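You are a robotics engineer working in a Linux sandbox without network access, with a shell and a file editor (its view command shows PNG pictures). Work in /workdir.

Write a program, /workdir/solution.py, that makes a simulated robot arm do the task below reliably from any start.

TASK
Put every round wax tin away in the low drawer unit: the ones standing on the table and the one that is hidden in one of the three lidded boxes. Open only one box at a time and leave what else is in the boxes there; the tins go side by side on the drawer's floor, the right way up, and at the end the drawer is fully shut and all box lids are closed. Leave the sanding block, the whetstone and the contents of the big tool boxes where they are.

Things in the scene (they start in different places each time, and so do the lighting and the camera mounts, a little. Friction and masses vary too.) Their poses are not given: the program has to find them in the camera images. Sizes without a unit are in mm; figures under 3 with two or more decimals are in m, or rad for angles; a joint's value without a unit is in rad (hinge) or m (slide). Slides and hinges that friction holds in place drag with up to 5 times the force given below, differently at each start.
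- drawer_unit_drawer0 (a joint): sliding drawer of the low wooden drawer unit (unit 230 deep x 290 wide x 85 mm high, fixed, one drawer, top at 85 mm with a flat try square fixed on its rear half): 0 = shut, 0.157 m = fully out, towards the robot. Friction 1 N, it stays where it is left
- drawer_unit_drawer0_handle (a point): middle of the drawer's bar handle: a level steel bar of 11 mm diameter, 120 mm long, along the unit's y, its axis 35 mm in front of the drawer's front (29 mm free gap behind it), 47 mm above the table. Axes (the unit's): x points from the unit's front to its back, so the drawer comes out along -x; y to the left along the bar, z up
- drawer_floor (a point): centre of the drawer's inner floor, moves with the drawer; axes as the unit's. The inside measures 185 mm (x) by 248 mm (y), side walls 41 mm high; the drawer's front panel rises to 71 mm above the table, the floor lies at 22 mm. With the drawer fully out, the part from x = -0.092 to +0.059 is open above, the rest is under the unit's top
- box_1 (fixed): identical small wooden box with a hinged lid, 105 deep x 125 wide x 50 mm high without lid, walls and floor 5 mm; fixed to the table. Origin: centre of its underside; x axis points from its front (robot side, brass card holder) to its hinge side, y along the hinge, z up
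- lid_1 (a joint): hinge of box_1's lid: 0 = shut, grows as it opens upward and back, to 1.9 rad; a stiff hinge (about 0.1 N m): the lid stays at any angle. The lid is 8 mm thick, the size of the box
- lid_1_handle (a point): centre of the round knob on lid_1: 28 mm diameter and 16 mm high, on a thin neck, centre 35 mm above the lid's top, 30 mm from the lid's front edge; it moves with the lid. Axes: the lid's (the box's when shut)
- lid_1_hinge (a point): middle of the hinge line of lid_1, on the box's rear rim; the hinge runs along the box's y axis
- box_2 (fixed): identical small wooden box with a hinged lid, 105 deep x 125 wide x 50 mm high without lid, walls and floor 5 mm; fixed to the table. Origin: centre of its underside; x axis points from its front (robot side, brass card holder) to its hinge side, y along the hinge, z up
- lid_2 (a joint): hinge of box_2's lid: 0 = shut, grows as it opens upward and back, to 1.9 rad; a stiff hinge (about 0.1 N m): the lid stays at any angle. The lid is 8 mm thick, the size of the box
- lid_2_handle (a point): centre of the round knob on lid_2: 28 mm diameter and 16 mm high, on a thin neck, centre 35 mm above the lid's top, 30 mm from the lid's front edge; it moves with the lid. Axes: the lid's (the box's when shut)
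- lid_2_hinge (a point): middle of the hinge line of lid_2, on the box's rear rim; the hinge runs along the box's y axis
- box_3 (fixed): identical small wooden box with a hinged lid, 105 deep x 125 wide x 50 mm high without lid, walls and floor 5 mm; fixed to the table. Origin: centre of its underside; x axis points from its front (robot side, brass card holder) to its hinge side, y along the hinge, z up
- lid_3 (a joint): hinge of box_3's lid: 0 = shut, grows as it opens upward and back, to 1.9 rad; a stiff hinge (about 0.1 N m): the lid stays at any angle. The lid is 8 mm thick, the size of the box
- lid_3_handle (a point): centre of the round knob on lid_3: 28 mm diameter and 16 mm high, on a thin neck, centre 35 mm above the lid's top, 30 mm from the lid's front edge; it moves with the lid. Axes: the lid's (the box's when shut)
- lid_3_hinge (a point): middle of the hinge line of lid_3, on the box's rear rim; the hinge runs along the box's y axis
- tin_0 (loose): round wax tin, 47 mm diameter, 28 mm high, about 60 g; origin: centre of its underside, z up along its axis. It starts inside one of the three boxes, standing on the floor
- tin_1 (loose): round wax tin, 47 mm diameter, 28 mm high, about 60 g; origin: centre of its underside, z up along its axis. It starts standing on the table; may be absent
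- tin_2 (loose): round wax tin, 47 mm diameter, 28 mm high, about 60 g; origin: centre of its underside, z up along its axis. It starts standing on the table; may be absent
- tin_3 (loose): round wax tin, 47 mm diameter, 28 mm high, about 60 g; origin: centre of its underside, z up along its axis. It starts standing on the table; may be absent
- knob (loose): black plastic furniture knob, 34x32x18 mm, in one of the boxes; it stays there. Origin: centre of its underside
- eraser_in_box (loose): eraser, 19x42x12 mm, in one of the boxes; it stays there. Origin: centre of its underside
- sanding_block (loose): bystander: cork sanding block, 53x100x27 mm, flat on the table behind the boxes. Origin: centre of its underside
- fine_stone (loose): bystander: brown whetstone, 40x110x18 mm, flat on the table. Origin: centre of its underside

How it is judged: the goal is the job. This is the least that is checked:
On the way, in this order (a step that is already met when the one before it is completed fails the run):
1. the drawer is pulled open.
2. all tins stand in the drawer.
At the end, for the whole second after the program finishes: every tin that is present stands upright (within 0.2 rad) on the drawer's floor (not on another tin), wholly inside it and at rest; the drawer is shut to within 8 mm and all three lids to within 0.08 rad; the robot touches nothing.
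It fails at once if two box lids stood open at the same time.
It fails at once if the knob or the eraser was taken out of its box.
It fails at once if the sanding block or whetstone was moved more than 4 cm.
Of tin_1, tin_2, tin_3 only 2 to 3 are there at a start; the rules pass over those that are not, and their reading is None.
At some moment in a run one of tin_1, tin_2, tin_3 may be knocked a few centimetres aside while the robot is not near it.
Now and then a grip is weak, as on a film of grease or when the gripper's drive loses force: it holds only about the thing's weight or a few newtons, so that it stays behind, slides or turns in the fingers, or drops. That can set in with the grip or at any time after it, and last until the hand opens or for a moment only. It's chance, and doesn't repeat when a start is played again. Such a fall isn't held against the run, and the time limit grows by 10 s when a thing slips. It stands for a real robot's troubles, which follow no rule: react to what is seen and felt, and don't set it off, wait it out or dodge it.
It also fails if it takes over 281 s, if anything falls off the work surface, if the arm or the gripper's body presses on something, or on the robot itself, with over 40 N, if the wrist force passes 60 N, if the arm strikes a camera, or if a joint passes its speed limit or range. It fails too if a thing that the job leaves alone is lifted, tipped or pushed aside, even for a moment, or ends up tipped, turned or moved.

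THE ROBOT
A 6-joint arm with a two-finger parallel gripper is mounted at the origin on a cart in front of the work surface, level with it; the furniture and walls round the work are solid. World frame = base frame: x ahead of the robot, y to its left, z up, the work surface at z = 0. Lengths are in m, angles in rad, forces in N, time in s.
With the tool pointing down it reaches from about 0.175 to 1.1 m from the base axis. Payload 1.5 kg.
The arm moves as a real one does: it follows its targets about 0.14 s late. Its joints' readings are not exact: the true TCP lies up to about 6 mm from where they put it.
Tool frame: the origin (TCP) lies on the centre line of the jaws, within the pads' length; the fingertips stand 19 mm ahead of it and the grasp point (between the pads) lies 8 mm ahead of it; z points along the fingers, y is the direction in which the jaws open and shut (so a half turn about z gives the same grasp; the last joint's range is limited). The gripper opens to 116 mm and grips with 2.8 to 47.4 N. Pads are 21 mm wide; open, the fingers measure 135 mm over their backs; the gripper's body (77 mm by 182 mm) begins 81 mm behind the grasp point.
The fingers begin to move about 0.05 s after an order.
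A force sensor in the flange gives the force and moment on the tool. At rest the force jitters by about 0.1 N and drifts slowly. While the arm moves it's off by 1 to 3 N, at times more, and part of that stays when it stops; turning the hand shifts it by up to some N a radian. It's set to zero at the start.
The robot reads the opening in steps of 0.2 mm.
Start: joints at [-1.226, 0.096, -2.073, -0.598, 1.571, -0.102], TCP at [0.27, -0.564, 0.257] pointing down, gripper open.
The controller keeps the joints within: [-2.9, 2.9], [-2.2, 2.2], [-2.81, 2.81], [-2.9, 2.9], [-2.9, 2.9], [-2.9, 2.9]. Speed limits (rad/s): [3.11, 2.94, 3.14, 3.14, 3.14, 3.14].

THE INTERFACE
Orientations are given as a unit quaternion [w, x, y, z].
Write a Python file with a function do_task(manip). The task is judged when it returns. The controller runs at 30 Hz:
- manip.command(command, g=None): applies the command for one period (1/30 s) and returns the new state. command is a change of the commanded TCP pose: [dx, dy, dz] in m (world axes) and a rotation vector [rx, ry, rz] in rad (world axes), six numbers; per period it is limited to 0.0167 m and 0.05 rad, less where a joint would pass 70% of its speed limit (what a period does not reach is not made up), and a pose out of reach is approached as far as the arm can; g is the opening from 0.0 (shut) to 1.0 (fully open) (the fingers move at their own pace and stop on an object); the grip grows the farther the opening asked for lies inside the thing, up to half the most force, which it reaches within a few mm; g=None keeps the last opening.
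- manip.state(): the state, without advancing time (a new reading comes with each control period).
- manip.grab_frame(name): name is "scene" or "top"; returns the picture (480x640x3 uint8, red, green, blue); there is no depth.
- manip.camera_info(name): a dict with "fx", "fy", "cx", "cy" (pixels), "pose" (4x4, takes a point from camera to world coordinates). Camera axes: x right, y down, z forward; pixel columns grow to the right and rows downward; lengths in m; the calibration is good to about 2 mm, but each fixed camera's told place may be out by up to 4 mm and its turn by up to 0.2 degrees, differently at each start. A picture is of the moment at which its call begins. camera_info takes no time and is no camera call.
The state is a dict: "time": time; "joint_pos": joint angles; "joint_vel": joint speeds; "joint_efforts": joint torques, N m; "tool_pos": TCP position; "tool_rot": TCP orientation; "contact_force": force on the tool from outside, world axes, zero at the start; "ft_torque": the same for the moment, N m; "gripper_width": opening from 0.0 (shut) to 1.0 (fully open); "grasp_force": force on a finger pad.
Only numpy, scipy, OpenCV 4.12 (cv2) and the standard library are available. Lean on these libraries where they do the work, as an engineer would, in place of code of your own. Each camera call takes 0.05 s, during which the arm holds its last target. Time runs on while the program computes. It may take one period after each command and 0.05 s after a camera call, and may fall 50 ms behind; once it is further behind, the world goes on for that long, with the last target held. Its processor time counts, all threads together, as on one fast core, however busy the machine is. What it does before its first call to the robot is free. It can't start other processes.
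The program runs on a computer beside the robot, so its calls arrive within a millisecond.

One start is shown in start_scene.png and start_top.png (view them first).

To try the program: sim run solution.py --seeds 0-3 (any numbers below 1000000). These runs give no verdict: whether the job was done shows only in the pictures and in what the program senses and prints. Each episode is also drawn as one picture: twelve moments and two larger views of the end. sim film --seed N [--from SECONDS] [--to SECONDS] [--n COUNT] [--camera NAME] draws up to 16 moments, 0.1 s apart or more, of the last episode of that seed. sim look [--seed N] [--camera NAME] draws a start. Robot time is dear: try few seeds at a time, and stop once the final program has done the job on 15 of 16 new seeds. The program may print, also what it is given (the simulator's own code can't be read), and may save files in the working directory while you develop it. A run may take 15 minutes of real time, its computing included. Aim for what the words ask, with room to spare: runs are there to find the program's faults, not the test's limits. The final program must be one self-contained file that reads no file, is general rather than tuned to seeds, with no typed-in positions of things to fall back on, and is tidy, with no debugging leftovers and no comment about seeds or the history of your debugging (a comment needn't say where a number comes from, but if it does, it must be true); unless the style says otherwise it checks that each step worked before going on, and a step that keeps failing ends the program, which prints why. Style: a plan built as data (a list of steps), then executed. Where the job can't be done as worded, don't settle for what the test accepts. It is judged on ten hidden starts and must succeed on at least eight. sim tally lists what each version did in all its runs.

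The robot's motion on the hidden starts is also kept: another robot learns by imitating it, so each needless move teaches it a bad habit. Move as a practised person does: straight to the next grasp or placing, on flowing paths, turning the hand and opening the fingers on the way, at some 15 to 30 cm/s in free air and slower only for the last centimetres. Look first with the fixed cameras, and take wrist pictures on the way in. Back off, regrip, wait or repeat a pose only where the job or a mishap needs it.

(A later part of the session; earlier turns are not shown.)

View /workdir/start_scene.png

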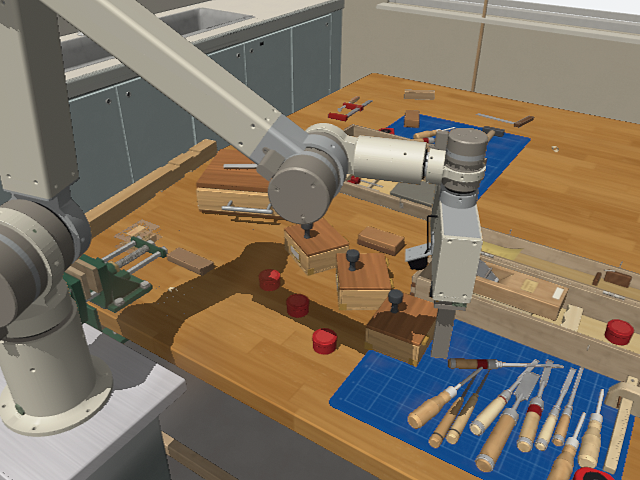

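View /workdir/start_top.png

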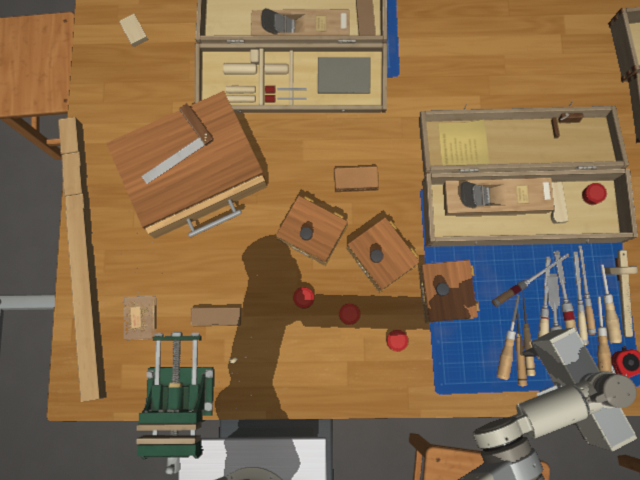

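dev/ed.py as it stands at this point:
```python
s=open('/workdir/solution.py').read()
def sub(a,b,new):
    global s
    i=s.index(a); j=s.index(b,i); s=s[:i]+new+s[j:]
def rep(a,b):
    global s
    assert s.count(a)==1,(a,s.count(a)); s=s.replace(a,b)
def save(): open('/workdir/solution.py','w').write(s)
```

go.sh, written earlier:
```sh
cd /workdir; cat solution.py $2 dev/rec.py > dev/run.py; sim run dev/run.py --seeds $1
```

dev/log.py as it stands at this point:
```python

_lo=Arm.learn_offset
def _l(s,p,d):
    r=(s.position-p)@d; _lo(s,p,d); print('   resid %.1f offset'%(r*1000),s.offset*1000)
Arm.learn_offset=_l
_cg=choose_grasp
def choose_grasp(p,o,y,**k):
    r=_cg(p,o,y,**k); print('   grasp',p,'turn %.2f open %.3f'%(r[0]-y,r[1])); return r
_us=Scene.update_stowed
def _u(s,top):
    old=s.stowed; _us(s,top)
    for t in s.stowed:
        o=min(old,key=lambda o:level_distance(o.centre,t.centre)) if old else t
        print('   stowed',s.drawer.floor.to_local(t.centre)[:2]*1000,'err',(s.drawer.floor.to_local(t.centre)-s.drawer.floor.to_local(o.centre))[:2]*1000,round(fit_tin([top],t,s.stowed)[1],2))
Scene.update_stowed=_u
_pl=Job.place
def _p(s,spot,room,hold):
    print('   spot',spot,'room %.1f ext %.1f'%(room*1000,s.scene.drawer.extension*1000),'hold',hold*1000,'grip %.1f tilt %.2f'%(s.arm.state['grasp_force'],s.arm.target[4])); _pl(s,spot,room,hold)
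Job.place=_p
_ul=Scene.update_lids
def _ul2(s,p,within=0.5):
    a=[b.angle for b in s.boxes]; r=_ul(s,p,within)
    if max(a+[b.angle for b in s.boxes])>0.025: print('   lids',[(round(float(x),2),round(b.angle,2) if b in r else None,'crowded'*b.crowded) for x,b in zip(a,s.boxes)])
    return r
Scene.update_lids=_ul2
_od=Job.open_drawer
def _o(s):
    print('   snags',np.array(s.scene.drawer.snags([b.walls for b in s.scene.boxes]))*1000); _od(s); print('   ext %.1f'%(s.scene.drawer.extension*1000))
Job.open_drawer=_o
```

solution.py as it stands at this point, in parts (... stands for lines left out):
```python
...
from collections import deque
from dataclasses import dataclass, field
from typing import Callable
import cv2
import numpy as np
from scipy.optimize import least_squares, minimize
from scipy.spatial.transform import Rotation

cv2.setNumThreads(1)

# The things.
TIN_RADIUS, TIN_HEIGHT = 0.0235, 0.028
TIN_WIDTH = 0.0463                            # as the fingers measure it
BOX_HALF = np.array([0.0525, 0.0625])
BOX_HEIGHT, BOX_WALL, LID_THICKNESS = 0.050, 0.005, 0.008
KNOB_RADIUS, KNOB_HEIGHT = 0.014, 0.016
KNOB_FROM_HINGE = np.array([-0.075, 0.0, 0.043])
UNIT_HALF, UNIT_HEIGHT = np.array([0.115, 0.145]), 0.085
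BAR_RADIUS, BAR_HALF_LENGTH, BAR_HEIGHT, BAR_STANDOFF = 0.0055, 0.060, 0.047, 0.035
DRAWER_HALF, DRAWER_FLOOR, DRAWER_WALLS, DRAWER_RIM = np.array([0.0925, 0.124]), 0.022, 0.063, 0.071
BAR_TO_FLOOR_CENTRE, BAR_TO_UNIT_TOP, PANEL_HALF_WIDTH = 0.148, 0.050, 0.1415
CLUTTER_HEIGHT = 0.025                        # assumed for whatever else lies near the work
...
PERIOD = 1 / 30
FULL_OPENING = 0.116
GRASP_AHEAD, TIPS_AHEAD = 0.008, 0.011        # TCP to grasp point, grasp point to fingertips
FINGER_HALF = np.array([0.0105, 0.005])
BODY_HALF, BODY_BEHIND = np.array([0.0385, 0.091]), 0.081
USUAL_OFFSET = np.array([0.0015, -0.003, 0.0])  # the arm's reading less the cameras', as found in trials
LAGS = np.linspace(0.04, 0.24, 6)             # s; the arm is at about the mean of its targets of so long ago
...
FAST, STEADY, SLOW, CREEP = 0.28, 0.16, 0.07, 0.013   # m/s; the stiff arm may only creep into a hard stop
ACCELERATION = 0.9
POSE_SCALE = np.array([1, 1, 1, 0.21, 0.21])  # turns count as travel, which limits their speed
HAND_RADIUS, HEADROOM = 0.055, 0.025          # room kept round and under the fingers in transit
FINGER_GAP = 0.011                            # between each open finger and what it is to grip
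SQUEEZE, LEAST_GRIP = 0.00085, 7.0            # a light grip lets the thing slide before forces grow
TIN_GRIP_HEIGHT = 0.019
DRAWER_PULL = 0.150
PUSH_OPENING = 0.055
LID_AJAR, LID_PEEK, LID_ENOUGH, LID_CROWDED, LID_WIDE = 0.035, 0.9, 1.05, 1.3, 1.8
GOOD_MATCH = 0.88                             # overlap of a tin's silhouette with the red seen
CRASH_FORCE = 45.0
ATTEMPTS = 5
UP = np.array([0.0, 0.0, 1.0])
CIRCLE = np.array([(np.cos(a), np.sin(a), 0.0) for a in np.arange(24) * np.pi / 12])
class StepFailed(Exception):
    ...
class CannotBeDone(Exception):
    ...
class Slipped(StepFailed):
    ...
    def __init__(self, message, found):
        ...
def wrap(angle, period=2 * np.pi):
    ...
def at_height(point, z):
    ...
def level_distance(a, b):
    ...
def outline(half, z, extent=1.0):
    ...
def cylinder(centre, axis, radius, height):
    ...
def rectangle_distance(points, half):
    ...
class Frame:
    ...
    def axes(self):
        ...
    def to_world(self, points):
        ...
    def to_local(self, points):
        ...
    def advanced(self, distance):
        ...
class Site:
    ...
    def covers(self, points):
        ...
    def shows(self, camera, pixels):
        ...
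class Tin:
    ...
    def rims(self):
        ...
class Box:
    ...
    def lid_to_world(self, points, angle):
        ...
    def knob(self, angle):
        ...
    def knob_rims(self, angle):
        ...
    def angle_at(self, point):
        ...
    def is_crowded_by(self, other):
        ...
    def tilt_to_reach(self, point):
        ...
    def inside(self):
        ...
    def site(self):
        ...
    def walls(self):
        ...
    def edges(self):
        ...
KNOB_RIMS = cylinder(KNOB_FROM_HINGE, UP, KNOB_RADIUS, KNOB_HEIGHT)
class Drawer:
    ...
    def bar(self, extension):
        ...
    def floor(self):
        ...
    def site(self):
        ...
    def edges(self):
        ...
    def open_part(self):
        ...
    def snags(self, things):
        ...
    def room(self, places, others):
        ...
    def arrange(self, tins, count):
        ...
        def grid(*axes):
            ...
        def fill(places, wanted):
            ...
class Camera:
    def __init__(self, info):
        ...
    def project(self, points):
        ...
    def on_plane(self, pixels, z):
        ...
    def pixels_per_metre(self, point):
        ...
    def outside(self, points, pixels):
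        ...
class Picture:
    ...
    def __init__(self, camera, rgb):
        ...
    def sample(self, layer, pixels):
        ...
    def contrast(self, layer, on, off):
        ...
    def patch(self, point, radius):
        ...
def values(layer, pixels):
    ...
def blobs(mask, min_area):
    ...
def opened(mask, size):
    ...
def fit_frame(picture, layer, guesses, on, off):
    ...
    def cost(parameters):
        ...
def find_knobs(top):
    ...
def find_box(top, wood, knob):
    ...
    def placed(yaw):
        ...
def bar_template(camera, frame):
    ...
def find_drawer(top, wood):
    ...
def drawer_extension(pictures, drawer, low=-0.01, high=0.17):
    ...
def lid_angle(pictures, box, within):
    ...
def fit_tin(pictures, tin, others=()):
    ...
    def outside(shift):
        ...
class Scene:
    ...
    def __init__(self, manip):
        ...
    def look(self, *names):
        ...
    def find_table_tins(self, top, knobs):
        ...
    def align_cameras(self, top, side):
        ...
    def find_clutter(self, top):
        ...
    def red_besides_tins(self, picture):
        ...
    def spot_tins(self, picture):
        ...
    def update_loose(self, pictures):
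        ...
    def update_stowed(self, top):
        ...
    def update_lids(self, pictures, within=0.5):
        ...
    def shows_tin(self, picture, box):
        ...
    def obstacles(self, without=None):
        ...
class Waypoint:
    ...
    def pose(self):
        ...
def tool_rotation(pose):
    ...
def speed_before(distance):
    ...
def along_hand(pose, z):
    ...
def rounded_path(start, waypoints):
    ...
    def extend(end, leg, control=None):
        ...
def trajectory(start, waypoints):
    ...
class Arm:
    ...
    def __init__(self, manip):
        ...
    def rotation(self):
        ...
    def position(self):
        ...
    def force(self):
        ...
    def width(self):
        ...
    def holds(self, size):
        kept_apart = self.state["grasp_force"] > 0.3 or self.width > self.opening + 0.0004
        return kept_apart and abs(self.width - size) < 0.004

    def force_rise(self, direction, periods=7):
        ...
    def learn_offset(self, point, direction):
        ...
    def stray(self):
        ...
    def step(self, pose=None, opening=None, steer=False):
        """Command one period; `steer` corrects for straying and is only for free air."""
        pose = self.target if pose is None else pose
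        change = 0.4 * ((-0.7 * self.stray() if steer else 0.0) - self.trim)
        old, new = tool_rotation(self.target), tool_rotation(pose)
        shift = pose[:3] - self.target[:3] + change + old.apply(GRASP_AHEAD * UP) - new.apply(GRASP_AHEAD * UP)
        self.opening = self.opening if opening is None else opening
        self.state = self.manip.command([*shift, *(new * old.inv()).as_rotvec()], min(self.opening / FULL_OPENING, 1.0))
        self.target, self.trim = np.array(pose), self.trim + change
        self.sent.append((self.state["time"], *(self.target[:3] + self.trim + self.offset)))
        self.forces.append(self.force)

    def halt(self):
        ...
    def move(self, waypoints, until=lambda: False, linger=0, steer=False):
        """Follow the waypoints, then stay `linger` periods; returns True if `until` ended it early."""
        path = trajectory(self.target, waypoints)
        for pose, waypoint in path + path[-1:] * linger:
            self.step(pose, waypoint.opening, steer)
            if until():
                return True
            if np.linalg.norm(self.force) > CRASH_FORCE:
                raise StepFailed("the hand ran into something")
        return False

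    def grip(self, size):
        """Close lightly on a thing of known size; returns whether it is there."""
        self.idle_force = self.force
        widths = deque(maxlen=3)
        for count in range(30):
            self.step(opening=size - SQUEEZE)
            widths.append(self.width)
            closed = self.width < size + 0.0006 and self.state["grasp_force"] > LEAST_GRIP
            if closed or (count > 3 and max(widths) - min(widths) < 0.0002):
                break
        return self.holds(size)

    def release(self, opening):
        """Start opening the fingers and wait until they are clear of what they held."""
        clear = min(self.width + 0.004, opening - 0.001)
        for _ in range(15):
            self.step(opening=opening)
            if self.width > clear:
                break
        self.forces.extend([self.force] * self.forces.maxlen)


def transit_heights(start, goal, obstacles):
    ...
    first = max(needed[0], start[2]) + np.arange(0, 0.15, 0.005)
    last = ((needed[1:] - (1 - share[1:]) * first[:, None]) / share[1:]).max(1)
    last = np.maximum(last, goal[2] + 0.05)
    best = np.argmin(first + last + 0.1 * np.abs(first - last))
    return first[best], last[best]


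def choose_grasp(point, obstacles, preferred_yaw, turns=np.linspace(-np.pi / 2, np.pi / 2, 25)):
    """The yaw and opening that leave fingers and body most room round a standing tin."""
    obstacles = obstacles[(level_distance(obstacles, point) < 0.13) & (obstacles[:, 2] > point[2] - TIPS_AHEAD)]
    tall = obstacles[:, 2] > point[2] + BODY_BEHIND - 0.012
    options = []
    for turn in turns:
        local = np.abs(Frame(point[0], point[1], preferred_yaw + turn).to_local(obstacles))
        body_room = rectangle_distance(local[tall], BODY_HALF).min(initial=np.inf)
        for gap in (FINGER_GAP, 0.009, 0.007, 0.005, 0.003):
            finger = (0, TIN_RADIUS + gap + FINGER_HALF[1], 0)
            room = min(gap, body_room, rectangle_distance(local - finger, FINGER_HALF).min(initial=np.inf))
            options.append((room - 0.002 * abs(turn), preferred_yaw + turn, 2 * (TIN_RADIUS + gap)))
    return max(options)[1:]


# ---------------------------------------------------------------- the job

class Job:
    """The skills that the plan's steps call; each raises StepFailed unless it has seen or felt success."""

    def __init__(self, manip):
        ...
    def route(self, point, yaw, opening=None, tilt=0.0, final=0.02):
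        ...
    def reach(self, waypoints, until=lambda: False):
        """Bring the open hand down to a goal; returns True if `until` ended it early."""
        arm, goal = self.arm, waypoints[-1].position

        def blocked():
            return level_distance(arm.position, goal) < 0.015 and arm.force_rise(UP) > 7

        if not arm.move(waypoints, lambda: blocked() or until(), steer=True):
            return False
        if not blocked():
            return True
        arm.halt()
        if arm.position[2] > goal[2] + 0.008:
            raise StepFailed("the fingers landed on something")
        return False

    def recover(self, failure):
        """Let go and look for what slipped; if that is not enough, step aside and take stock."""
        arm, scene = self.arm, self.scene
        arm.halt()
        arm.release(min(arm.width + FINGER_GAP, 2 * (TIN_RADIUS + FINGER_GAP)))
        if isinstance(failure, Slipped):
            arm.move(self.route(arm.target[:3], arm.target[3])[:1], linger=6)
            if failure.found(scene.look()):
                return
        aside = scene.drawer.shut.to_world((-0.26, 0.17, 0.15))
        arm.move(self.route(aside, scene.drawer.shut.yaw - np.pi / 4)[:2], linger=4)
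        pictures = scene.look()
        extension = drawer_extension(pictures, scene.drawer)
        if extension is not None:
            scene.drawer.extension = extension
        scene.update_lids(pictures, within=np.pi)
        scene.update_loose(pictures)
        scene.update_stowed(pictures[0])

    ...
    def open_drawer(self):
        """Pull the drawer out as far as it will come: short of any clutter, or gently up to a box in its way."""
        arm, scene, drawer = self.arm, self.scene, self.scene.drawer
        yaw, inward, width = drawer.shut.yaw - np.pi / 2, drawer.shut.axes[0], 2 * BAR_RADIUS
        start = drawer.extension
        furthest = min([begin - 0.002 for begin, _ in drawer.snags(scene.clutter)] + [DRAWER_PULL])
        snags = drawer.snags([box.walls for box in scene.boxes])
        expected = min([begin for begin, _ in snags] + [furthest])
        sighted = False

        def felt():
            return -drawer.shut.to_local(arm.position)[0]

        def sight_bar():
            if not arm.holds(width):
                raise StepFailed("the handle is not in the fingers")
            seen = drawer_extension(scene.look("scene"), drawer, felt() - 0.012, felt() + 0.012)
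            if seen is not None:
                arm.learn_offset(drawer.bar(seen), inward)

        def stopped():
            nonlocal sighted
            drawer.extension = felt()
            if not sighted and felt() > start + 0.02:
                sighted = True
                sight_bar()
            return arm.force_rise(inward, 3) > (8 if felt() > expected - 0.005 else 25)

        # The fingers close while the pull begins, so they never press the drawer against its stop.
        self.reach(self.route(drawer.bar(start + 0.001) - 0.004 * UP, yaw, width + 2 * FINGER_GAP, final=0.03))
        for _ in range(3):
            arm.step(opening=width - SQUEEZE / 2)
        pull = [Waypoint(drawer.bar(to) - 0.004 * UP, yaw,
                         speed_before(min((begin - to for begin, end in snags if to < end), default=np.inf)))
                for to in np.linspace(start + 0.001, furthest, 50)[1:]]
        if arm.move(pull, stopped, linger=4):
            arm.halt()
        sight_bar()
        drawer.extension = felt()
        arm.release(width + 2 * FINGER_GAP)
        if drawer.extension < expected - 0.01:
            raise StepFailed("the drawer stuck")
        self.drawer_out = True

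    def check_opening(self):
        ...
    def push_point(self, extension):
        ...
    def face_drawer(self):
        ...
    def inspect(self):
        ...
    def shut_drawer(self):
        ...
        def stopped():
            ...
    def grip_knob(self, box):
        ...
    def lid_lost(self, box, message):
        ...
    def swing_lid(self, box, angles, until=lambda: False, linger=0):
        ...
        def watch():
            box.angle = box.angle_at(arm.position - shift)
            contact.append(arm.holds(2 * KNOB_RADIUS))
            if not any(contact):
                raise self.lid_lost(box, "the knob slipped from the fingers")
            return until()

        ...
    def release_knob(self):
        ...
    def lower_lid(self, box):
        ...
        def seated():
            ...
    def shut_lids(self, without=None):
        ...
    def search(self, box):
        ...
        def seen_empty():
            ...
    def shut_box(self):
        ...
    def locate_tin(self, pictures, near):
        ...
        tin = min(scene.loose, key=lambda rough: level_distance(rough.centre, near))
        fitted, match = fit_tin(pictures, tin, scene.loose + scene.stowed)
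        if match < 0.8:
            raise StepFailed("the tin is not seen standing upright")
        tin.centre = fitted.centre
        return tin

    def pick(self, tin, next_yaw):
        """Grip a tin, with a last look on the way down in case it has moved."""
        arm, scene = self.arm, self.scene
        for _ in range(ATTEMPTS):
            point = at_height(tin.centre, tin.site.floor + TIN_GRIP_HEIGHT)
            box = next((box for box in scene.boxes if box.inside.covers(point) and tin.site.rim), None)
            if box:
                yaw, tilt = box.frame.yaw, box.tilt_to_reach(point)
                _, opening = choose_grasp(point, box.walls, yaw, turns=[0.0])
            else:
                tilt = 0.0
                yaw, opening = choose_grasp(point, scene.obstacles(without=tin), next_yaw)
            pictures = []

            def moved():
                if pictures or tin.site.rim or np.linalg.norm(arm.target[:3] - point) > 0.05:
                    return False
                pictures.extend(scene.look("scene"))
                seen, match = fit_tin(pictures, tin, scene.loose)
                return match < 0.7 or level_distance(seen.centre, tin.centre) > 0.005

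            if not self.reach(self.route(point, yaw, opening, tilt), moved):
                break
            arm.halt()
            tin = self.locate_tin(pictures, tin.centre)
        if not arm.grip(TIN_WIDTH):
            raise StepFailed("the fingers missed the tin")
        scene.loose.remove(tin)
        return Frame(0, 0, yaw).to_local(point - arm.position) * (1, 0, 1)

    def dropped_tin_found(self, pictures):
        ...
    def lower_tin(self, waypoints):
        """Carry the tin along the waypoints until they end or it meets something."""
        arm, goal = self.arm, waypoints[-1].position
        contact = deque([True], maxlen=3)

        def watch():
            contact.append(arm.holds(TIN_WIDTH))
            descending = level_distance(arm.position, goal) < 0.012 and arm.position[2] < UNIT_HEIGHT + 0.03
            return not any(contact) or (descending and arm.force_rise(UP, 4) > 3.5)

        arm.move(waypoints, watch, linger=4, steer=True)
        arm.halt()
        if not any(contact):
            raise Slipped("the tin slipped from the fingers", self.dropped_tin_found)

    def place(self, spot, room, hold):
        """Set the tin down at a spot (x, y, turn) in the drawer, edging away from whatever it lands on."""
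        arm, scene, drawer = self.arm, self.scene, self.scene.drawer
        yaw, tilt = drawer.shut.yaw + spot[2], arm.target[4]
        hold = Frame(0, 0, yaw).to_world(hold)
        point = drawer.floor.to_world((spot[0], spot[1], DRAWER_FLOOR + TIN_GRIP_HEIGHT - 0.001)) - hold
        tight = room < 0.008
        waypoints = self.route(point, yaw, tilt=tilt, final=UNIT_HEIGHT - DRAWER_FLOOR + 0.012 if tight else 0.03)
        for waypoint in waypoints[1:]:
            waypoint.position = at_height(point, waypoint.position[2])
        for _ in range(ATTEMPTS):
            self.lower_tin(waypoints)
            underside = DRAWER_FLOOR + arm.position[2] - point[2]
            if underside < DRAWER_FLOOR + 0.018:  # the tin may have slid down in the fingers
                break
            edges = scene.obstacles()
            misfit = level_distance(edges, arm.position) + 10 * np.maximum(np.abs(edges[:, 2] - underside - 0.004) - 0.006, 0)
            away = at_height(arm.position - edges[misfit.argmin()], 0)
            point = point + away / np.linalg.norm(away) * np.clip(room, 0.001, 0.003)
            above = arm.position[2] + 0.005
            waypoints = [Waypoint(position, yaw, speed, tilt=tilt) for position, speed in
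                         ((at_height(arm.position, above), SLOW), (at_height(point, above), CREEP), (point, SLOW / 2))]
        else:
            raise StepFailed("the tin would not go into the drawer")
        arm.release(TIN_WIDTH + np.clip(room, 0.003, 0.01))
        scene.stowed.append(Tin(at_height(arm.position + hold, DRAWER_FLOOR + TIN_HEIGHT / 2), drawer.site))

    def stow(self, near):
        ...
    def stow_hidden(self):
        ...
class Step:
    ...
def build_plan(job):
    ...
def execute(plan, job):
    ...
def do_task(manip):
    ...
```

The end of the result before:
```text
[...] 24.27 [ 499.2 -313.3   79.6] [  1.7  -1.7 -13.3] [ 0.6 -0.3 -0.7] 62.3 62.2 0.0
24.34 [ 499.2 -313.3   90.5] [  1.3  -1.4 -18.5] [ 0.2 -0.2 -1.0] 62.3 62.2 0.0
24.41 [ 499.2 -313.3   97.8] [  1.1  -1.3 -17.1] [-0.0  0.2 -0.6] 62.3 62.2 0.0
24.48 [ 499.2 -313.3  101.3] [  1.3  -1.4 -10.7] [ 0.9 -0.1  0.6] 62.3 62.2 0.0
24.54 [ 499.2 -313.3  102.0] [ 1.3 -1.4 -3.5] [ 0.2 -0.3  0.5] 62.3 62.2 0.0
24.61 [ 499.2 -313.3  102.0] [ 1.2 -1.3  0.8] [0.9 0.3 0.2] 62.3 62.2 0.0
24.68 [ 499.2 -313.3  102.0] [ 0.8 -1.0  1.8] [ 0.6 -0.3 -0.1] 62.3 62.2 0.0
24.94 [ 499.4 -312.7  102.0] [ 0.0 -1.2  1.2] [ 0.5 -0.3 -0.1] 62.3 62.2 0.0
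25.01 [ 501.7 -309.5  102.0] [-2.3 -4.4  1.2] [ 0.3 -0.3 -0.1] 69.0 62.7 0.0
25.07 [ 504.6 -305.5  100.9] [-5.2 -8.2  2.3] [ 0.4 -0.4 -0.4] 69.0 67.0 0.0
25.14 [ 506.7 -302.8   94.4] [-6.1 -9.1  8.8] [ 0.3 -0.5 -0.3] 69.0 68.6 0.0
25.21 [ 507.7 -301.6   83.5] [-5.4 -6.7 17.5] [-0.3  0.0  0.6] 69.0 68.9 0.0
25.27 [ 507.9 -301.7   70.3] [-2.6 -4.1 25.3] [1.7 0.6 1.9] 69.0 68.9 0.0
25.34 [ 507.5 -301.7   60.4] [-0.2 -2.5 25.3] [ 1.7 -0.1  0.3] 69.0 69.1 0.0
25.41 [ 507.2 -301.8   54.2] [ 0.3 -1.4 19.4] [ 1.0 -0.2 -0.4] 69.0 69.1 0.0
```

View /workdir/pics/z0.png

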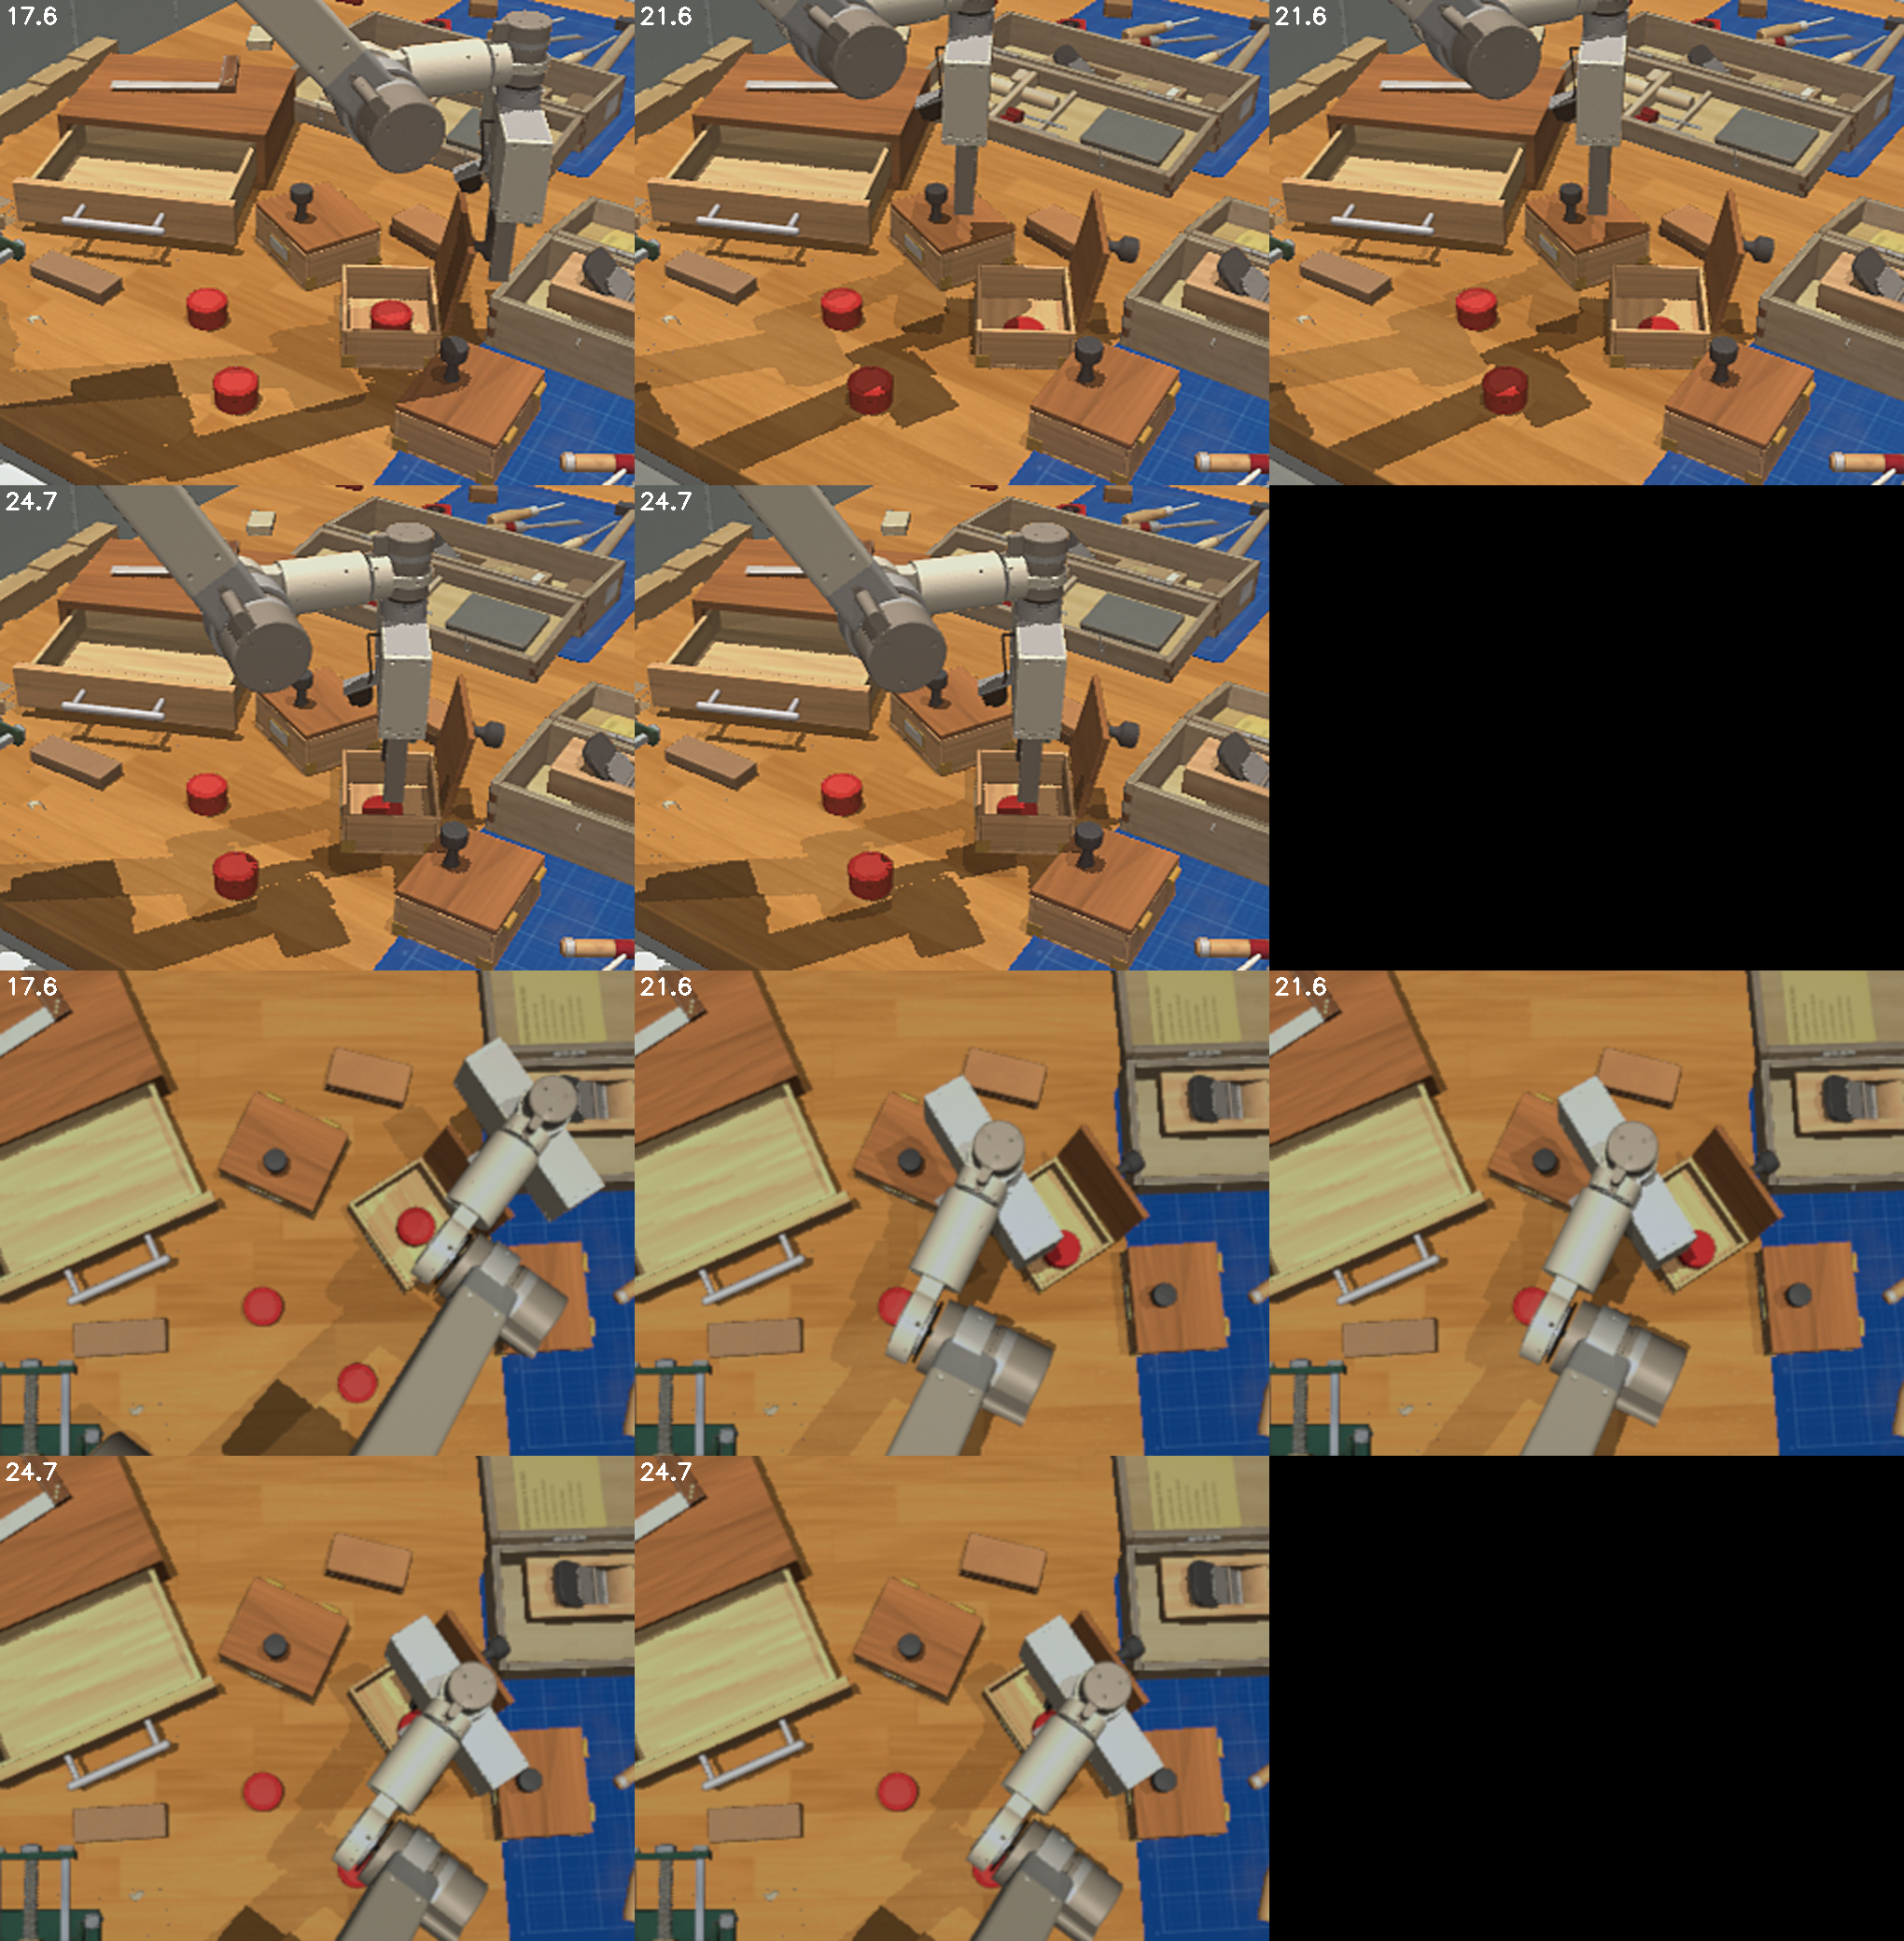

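```bash
cd /workdir/dev; python3 - <<'E'
from ed import *
import ed
rep("TIN_WIDTH = 0.0463                            # as the fingers measure it\n","")
rep("LAGS = np","PAD_STIFFNESS = 35e3                          # N/m\nLAGS = np")
rep("abs(self.width - size) < 0.004","abs(self.width - size) < 0.0028")
sub("    def grip(self, size):","    def release(",'''    def close_to(self, opening, size):
        """Close the fingers until they press on a thing of about this size, or come to rest."""
        widths = deque(maxlen=3)
        for count in range(30):
            self.step(opening=opening)
            widths.append(self.width)
            pressing = self.width < size + 0.0006 and self.state["grasp_force"] > LEAST_GRIP
            if pressing or (count > 3 and max(widths) - min(widths) < 0.0002):
                break

    def grip(self, size):
        """Grip a thing of known size lightly; returns whether it is there."""
        self.idle_force = self.force
        self.close_to(size - SQUEEZE, size)
        return self.holds(size)

    def grip_by_feel(self, size):
        """Grip lightly a loose thing whose size is only roughly known; returns whether it is there."""
        self.close_to(size - 0.004, size + 0.002)
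        self.step(opening=self.width + self.state["grasp_force"] / PAD_STIFFNESS - SQUEEZE)
        return self.holds(size)

''')
rep("if not arm.grip(TIN_WIDTH):","if not arm.grip_by_feel(2 * TIN_RADIUS):")
rep("arm.holds(TIN_WIDTH)","arm.holds(2 * TIN_RADIUS)")
rep("arm.release(TIN_WIDTH + np.clip(room, 0.003, 0.01))","arm.release(arm.width + np.clip(room, 0.004, 0.011))")
rep("-0.7 * self.stray()","-0.6 * self.stray()")
rep('''CRASH_FORCE:
''','''CRASH_FORCE:
                self.halt()
''')
rep("        arm.halt()\n        arm.release(min(arm.width + FINGER_GAP","        arm.release(min(arm.width + FINGER_GAP")
rep('''        arm.halt()
        if not any(contact):
            raise Slipped("the tin slipped from the fingers", self.dropped_tin_found)
''','''        if not any(contact):
            raise Slipped("the tin slipped from the fingers", self.dropped_tin_found)
        arm.halt()
''')
sub("        self.reach(self.route(drawer.bar(start","        if arm.move(pull",'''        self.reach(self.route(drawer.bar(start + 0.002) - 0.004 * UP, yaw, width + 2 * FINGER_GAP, final=0.03))
        pull = [Waypoint(drawer.bar(to) - 0.004 * UP, yaw,
                         speed_before(min((begin - to for begin, end in snags if to < end), default=np.inf)),
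                         opening=width - SQUEEZE / 2)
                for to in np.linspace(start + 0.002, furthest, 50)[1:]]
''')
sub("def choose_grasp(","# ------",'''def choose_grasp(point, obstacles, preferred_yaw, turns=np.linspace(-np.pi / 2, np.pi / 2, 25)):
    """The yaw and opening that leave fingers and body most room round a standing tin, and that room."""
    obstacles = obstacles[(level_distance(obstacles, point) < 0.13) & (obstacles[:, 2] > point[2] - TIPS_AHEAD)]
    rise = obstacles[:, 2] - point[2] - BODY_BEHIND
    options = []
    for turn in turns:
        local = np.abs(Frame(point[0], point[1], preferred_yaw + turn).to_local(obstacles))
        body_room = np.maximum(rectangle_distance(local, BODY_HALF), -rise).min(initial=np.inf)
        for gap in (FINGER_GAP, 0.009, 0.007, 0.005, 0.003):
            finger = (0, TIN_RADIUS + gap + FINGER_HALF[1], 0)
            room = min(gap, body_room, rectangle_distance(local - finger, FINGER_HALF).min(initial=np.inf))
            options.append((room - 0.002 * abs(turn), preferred_yaw + turn, 2 * (TIN_RADIUS + gap), room))
    return max(options)[1:]


''')
sub("            box = next((box for box in scene.boxes if box.inside","            pictures = []",'''            yaw, opening, tilt = self.plan_grasp(tin, point, next_yaw)
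''')
rep('''    def pick(self''','''    def plan_grasp(self, tin, point, next_yaw):
        """Yaw, opening and tilt: along the hinge in a box, otherwise turned as for placing where there is room."""
        for box in self.scene.boxes:
            if tin.site.name == "box" and box.inside.covers(point):
                yaw, opening, room = choose_grasp(point, box.walls, box.frame.yaw, turns=[0.0])
                if room >= 0.003:
                    return yaw, opening, box.tilt_to_reach(point)
        yaw, opening, room = choose_grasp(point, self.scene.obstacles(without=tin), next_yaw)
        if room < 0:
            raise StepFailed("there is no room for the hand round the tin")
        return yaw, opening, 0.0

    def pick(self''')
rep("self.route(point, yaw, opening, tilt), moved","self.route(point, yaw, opening, tilt, final=0.03 if tin.site.rim else 0.02), moved")
save()
s=open('inj.py').read().replace("45<w<46","42.5<w<47").replace("tin=2,","tin=2.5,")
open('inj.py','w').write(s)
E
cd ..; (cat dev/log.py; echo "SALT=1; PROB=dict(tin=0.8,knob=0.3,bar=0.0)"; cat dev/inj.py) > dev/li.py; bash dev/go.sh 8-11 dev/li.py | grep -v -e resid -e snags -e lids
```

```text
seed 8: ran (29.27 s, 0.07 s of it while the program computed)
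  peaks (forces smoothed over 0.04 s; joint_speed as a share of its limit): {'wrist_N': 54.4, 'joint_speed': 0.33}
  printed:
      0.00 /workdir/data/s92156.pkl
      5.20    ext 146.2
      5.20 open the drawer: done
      5.20 check the opening: done
      9.77 search box 1: done
     13.23 search box 2: done
     13.23    grasp [ 0.53  -0.297  0.024] turn 0.00 open 0.069
     15.63    spot [-0.022  0.062 -1.571] room 15.0 ext 146.2 hold [3.167 0.    0.896] grip 23.7 tilt 0.00
     16.43    INJECT tin [ 0.532 -0.295  0.164]
     16.87 put the hidden tin away: attempt 1 failed, the tin slipped from the fingers
     17.23    grasp [ 0.558 -0.267  0.024] turn 0.00 open 0.069
     19.20    spot [-0.022  0.062 -1.571] room 15.0 ext 146.2 hold [-1.196 -0.    -1.451] grip 23.7 tilt 0.00
     19.40 put the hidden tin away: attempt 2 failed, the tin slipped from the fingers
     20.23    grasp [ 0.556 -0.268  0.024] turn 0.00 open 0.069
     21.67    spot [-0.022  0.062 -1.571] room 15.0 ext 146.2 hold [ 3.246 -0.     1.238] grip 23.7 tilt 0.00
     21.83 put the hidden tin away: attempt 3 failed, the tin slipped from the fingers
     22.70    grasp [ 0.558 -0.266  0.024] turn 0.00 open 0.069
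     24.07    spot [-0.022  0.062 -1.571] room 15.0 ext 146.2 hold [ 2.265 -0.     0.293] grip 23.6 tilt 0.00
     24.40 put the hidden tin away: attempt 4 failed, the tin slipped from the fingers
     25.07    grasp [ 0.551 -0.279  0.024] turn 0.00 open 0.053
     25.07    grasp [ 0.551 -0.279  0.024] turn -0.39 open 0.053
     25.07 put the hidden tin away: attempt 5 failed, there is no room for the hand round the tin
     27.77 stopped: could not put the hidden tin away in 5 attempts
seed 9: ran (55.45 s, 0.07 s of it while the program computed)
  peaks (forces smoothed over 0.04 s; joint_speed as a share of its limit): {'wrist_N': 31.13, 'joint_speed': 0.39}
  printed:
      0.00 /workdir/data/s98237.pkl
      5.83    ext 82.2
      5.83 open the drawer: done
      5.83 check the opening: done
     10.27 search box 1: done
     13.80 search box 2: done
     13.80    grasp [ 0.531 -0.287  0.024] turn 0.00 open 0.069
     16.20    spot [-0.054  0.086 -0.785] room 7.1 ext 82.2 hold [2.916 0.    0.711] grip 23.7 tilt 0.00
     20.10 put the hidden tin away: done
     25.48 shut the box: done
     25.48    grasp [ 0.429 -0.21   0.019] turn 0.00 open 0.069
     27.80    spot [-0.054  0.029 -0.785] room 7.1 ext 82.2 hold [ 1.634 -0.    -0.343] grip 23.7 tilt 0.00
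     29.33    INJECT tin [0.58  0.033 0.133]
     29.80 put tin 2 away: attempt 1 failed, the tin slipped from the fingers
     32.13    stowed [-56.058  84.122] err [ 0.628 -1.766] 0.99
     32.13    grasp [ 0.434 -0.097  0.019] turn 0.00 open 0.069
     34.48    spot [-0.055  0.029 -0.785] room 6.4 ext 80.5 hold [-3.293  0.    -1.605] grip 23.7 tilt 0.00
     37.45 put tin 2 away: done
     37.45    grasp [ 0.377 -0.322  0.019] turn -0.26 open 0.069
     40.90    spot [-0.055 -0.029 -0.785] room 6.4 ext 80.5 hold [-1.296  0.    -1.427] grip 23.7 tilt 0.00
     41.57    INJECT tin [ 0.392 -0.309  0.114]
     42.00 put tin 3 away: attempt 1 failed, the tin slipped from the fingers
     44.20    stowed [-55.911  27.561] err [ 0.537 -1.317] 1.0
     44.20    stowed [-56.073  84.26 ] err [1.485 0.138] 0.99
     44.20    grasp [ 0.352 -0.2    0.019] turn 0.00 open 0.069
     46.82    spot [-0.056 -0.028 -0.785] room 5.6 ext 79.0 hold [-0.613  0.    -1.074] grip 23.7 tilt 0.00
     50.08 put tin 3 away: done
     50.08 put tin 4 away: attempt 1 failed, no tin is in sight
     52.25    stowed [-54.085  27.594] err [0.327 0.033] 0.93
     52.25    stowed [-56.4   -28.588] err [-2.012 -1.299] 0.99
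     52.25    stowed [-55.704  84.075] err [-1.132 -0.185] 0.98
     52.25 put tin 4 away: attempt 2 failed, no tin is in sight
     52.75    stowed [-54.511  27.654] err [-0.427  0.06 ] 0.94
     52.75    stowed [-56.301 -28.589] err [ 0.099 -0.   ] 0.99
     52.75    stowed [-55.7   84.06] err [ 0.004 -0.015] 0.98
     52.75 put tin 4 away: attempt 3 failed, no tin is in sight
     53.15    stowed [-54.073  27.653] err [ 0.439 -0.001] 0.93
     53.15    stowed [-56.586 -28.625] err [-0.286 -0.037] 1.0
     53.15    stowed [-55.7   84.06] err [0. 0.] 0.98
     53.15 put tin 4 away: attempt 4 failed, no tin is in sight
     53.55    stowed [-54.596  27.64 ] err [-0.523 -0.013] 0.95
     53.55    stowed [-56.432 -28.678] err [ 0.155 -0.053] 1.0
     53.55    stowed [-55.775  84.045] err [-0.075 -0.015] 0.99
     53.55 put tin 4 away: attempt 5 failed, no tin is in sight
     53.95    stowed [-54.144  27.625] err [ 0.452 -0.015] 0.93
     53.95    stowed [-56.384 -28.617] err [0.048 0.062] 1.0
     53.95    stowed [-55.7   84.06] err [0.075 0.015] 0.98
     53.95 stopped: could not put tin 4 away in 5 attempts
seed 10: ran (42.29 s, 0.07 s of it while the program computed)
  peaks (forces smoothed over 0.04 s; joint_speed as a share of its limit): {'wrist_N': 33.14, 'joint_speed': 0.37}
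  printed:
      0.00 /workdir/data/s05329.pkl
      6.44    ext 150.0
      6.44 open the drawer: done
      6.44 check the opening: done
     11.01 search box 1: done
     14.38 search box 2: done
     14.38    grasp [ 0.545 -0.276  0.024] turn 0.00 open 0.069
     16.81    spot [-0.02   0.062 -1.571] room 15.0 ext 150.0 hold [2.56  0.    0.549] grip 23.7 tilt 0.00
     18.18    INJECT tin [ 0.564 -0.109  0.158]
     18.61 put the hidden tin away: attempt 1 failed, the tin slipped from the fingers
     20.71    grasp [ 0.507 -0.114  0.019] turn 0.39 open 0.069
     23.49    spot [-0.021  0.062 -1.571] room 15.0 ext 148.5 hold [-2.792 -0.    -2.037] grip 23.7 tilt 0.00
     26.06 put the hidden tin away: done
     31.14 shut the box: done
     31.14    grasp [ 0.347 -0.312  0.019] turn 0.00 open 0.069
     33.52    spot [-0.021  0.    -1.571] room 15.0 ext 148.5 hold [ 2.114  0.    -0.162] grip 23.7 tilt 0.00
     35.52    INJECT tin [0.574 0.038 0.148]
     35.99 put tin 2 away: attempt 1 failed, the tin slipped from the fingers
     36.66 put tin 2 away: attempt 2 failed, the tin is not seen standing upright
     38.73    stowed [20.393  7.85 ] err [ 39.183 -54.492] 0.97
     38.73    stowed [-18.086  61.628] err [ 0.704 -0.714] 0.97
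     38.73 put tin 3 away: attempt 1 failed, the tin is not seen standing upright
     39.19    stowed [20.35  7.69] err [-0.043 -0.16 ] 0.96
     39.19    stowed [-18.113  61.679] err [-0.027  0.051] 0.97
     39.19 put tin 3 away: attempt 2 failed, the tin is not seen standing upright
     39.59    stowed [20.355  7.786] err [0.005 0.096] 0.97
     39.59    stowed [-18.086  61.628] err [ 0.027 -0.051] 0.97
     39.59 put tin 3 away: attempt 3 failed, the tin is not seen standing upright
     39.99    stowed [20.355  7.786] err [0. 0.] 0.97
     39.99    stowed [-18.086  61.628] err [0. 0.] 0.97
     39.99 put tin 3 away: attempt 4 failed, the tin is not seen standing upright
     40.39    stowed [20.495  7.88 ] err [0.141 0.094] 0.96
     40.39    stowed [-18.178  61.599] err [-0.092 -0.029] 0.97
     40.39 put tin 3 away: attempt 5 failed, the tin is not seen standing upright
     40.79    stowed [20.45   7.814] err [-0.045 -0.065] 0.97
     40.79    stowed [-18.124  61.572] err [ 0.054 -0.027] 0.97
     40.79 stopped: could not put tin 3 away in 5 attempts
seed 11: stopped at 48.29 s: the force at the wrist passed 60 N (48.29 s, 0.07 s of it while the program computed)
  peaks (forces smoothed over 0.04 s; joint_speed as a share of its limit): {'wrist_N': 62.4, 'joint_speed': 0.43}
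  printed:
      0.00 /workdir/data/s72483.pkl
      5.03    ext 130.9
      5.03 open the drawer: done
      5.03 check the opening: done
      9.60 search box 1: done
     13.70 search box 2: done
     17.17 search box 3: done
     17.17    grasp [ 0.446 -0.435  0.024] turn 0.00 open 0.069
     19.57    spot [-0.03   0.062 -1.571] room 15.0 ext 130.9 hold [3.196 0.    1.037] grip 23.7 tilt 0.00
     21.27    INJECT tin [ 0.505 -0.168  0.157]
     21.73 put the hidden tin away: attempt 1 failed, the tin slipped from the fingers
     22.10    grasp [ 0.337 -0.295  0.019] turn 0.00 open 0.069
     24.72    spot [-0.03   0.062 -1.571] room 15.0 ext 130.9 hold [-1.581 -0.    -1.373] grip 23.7 tilt 0.00
     28.08 put the hidden tin away: done
     32.87    INJECT knob [ 0.457 -0.496  0.143]
     33.87 shut the box: attempt 1 failed, the lid was not felt to shut
     37.70    stowed [21.153 61.21 ] err [51.921 -1.719] 0.96
     37.70 shut the box: done
     37.70    grasp [0.488 0.01  0.019] turn 1.31 open 0.061
     40.28    spot [-0.03   0.    -1.571] room 15.0 ext 130.5 hold [-0.797 -0.    -1.459] grip 24.7 tilt 0.00
     40.78 put tin 2 away: attempt 1 failed, the hand ran into something
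     42.72    stowed [20.386 61.245] err [-1.767  0.035] 0.98
     42.72    grasp [0.485 0.014 0.019] turn 1.31 open 0.061
     44.63 put tin 2 away: attempt 2 failed, the fingers landed on something
     46.50    stowed [20.799 61.238] err [-1.587 -0.007] 0.99
     46.50    grasp [0.485 0.014 0.019] turn 0.00 open 0.053
seed 8 drawn, picture: /workdir/pics/film_42_8.png
seed 9 drawn, picture: /workdir/pics/film_42_9.png
seed 10 drawn, picture: /workdir/pics/film_42_10.png
seed 11 drawn, picture: /workdir/pics/film_42_11.png
4 run
```

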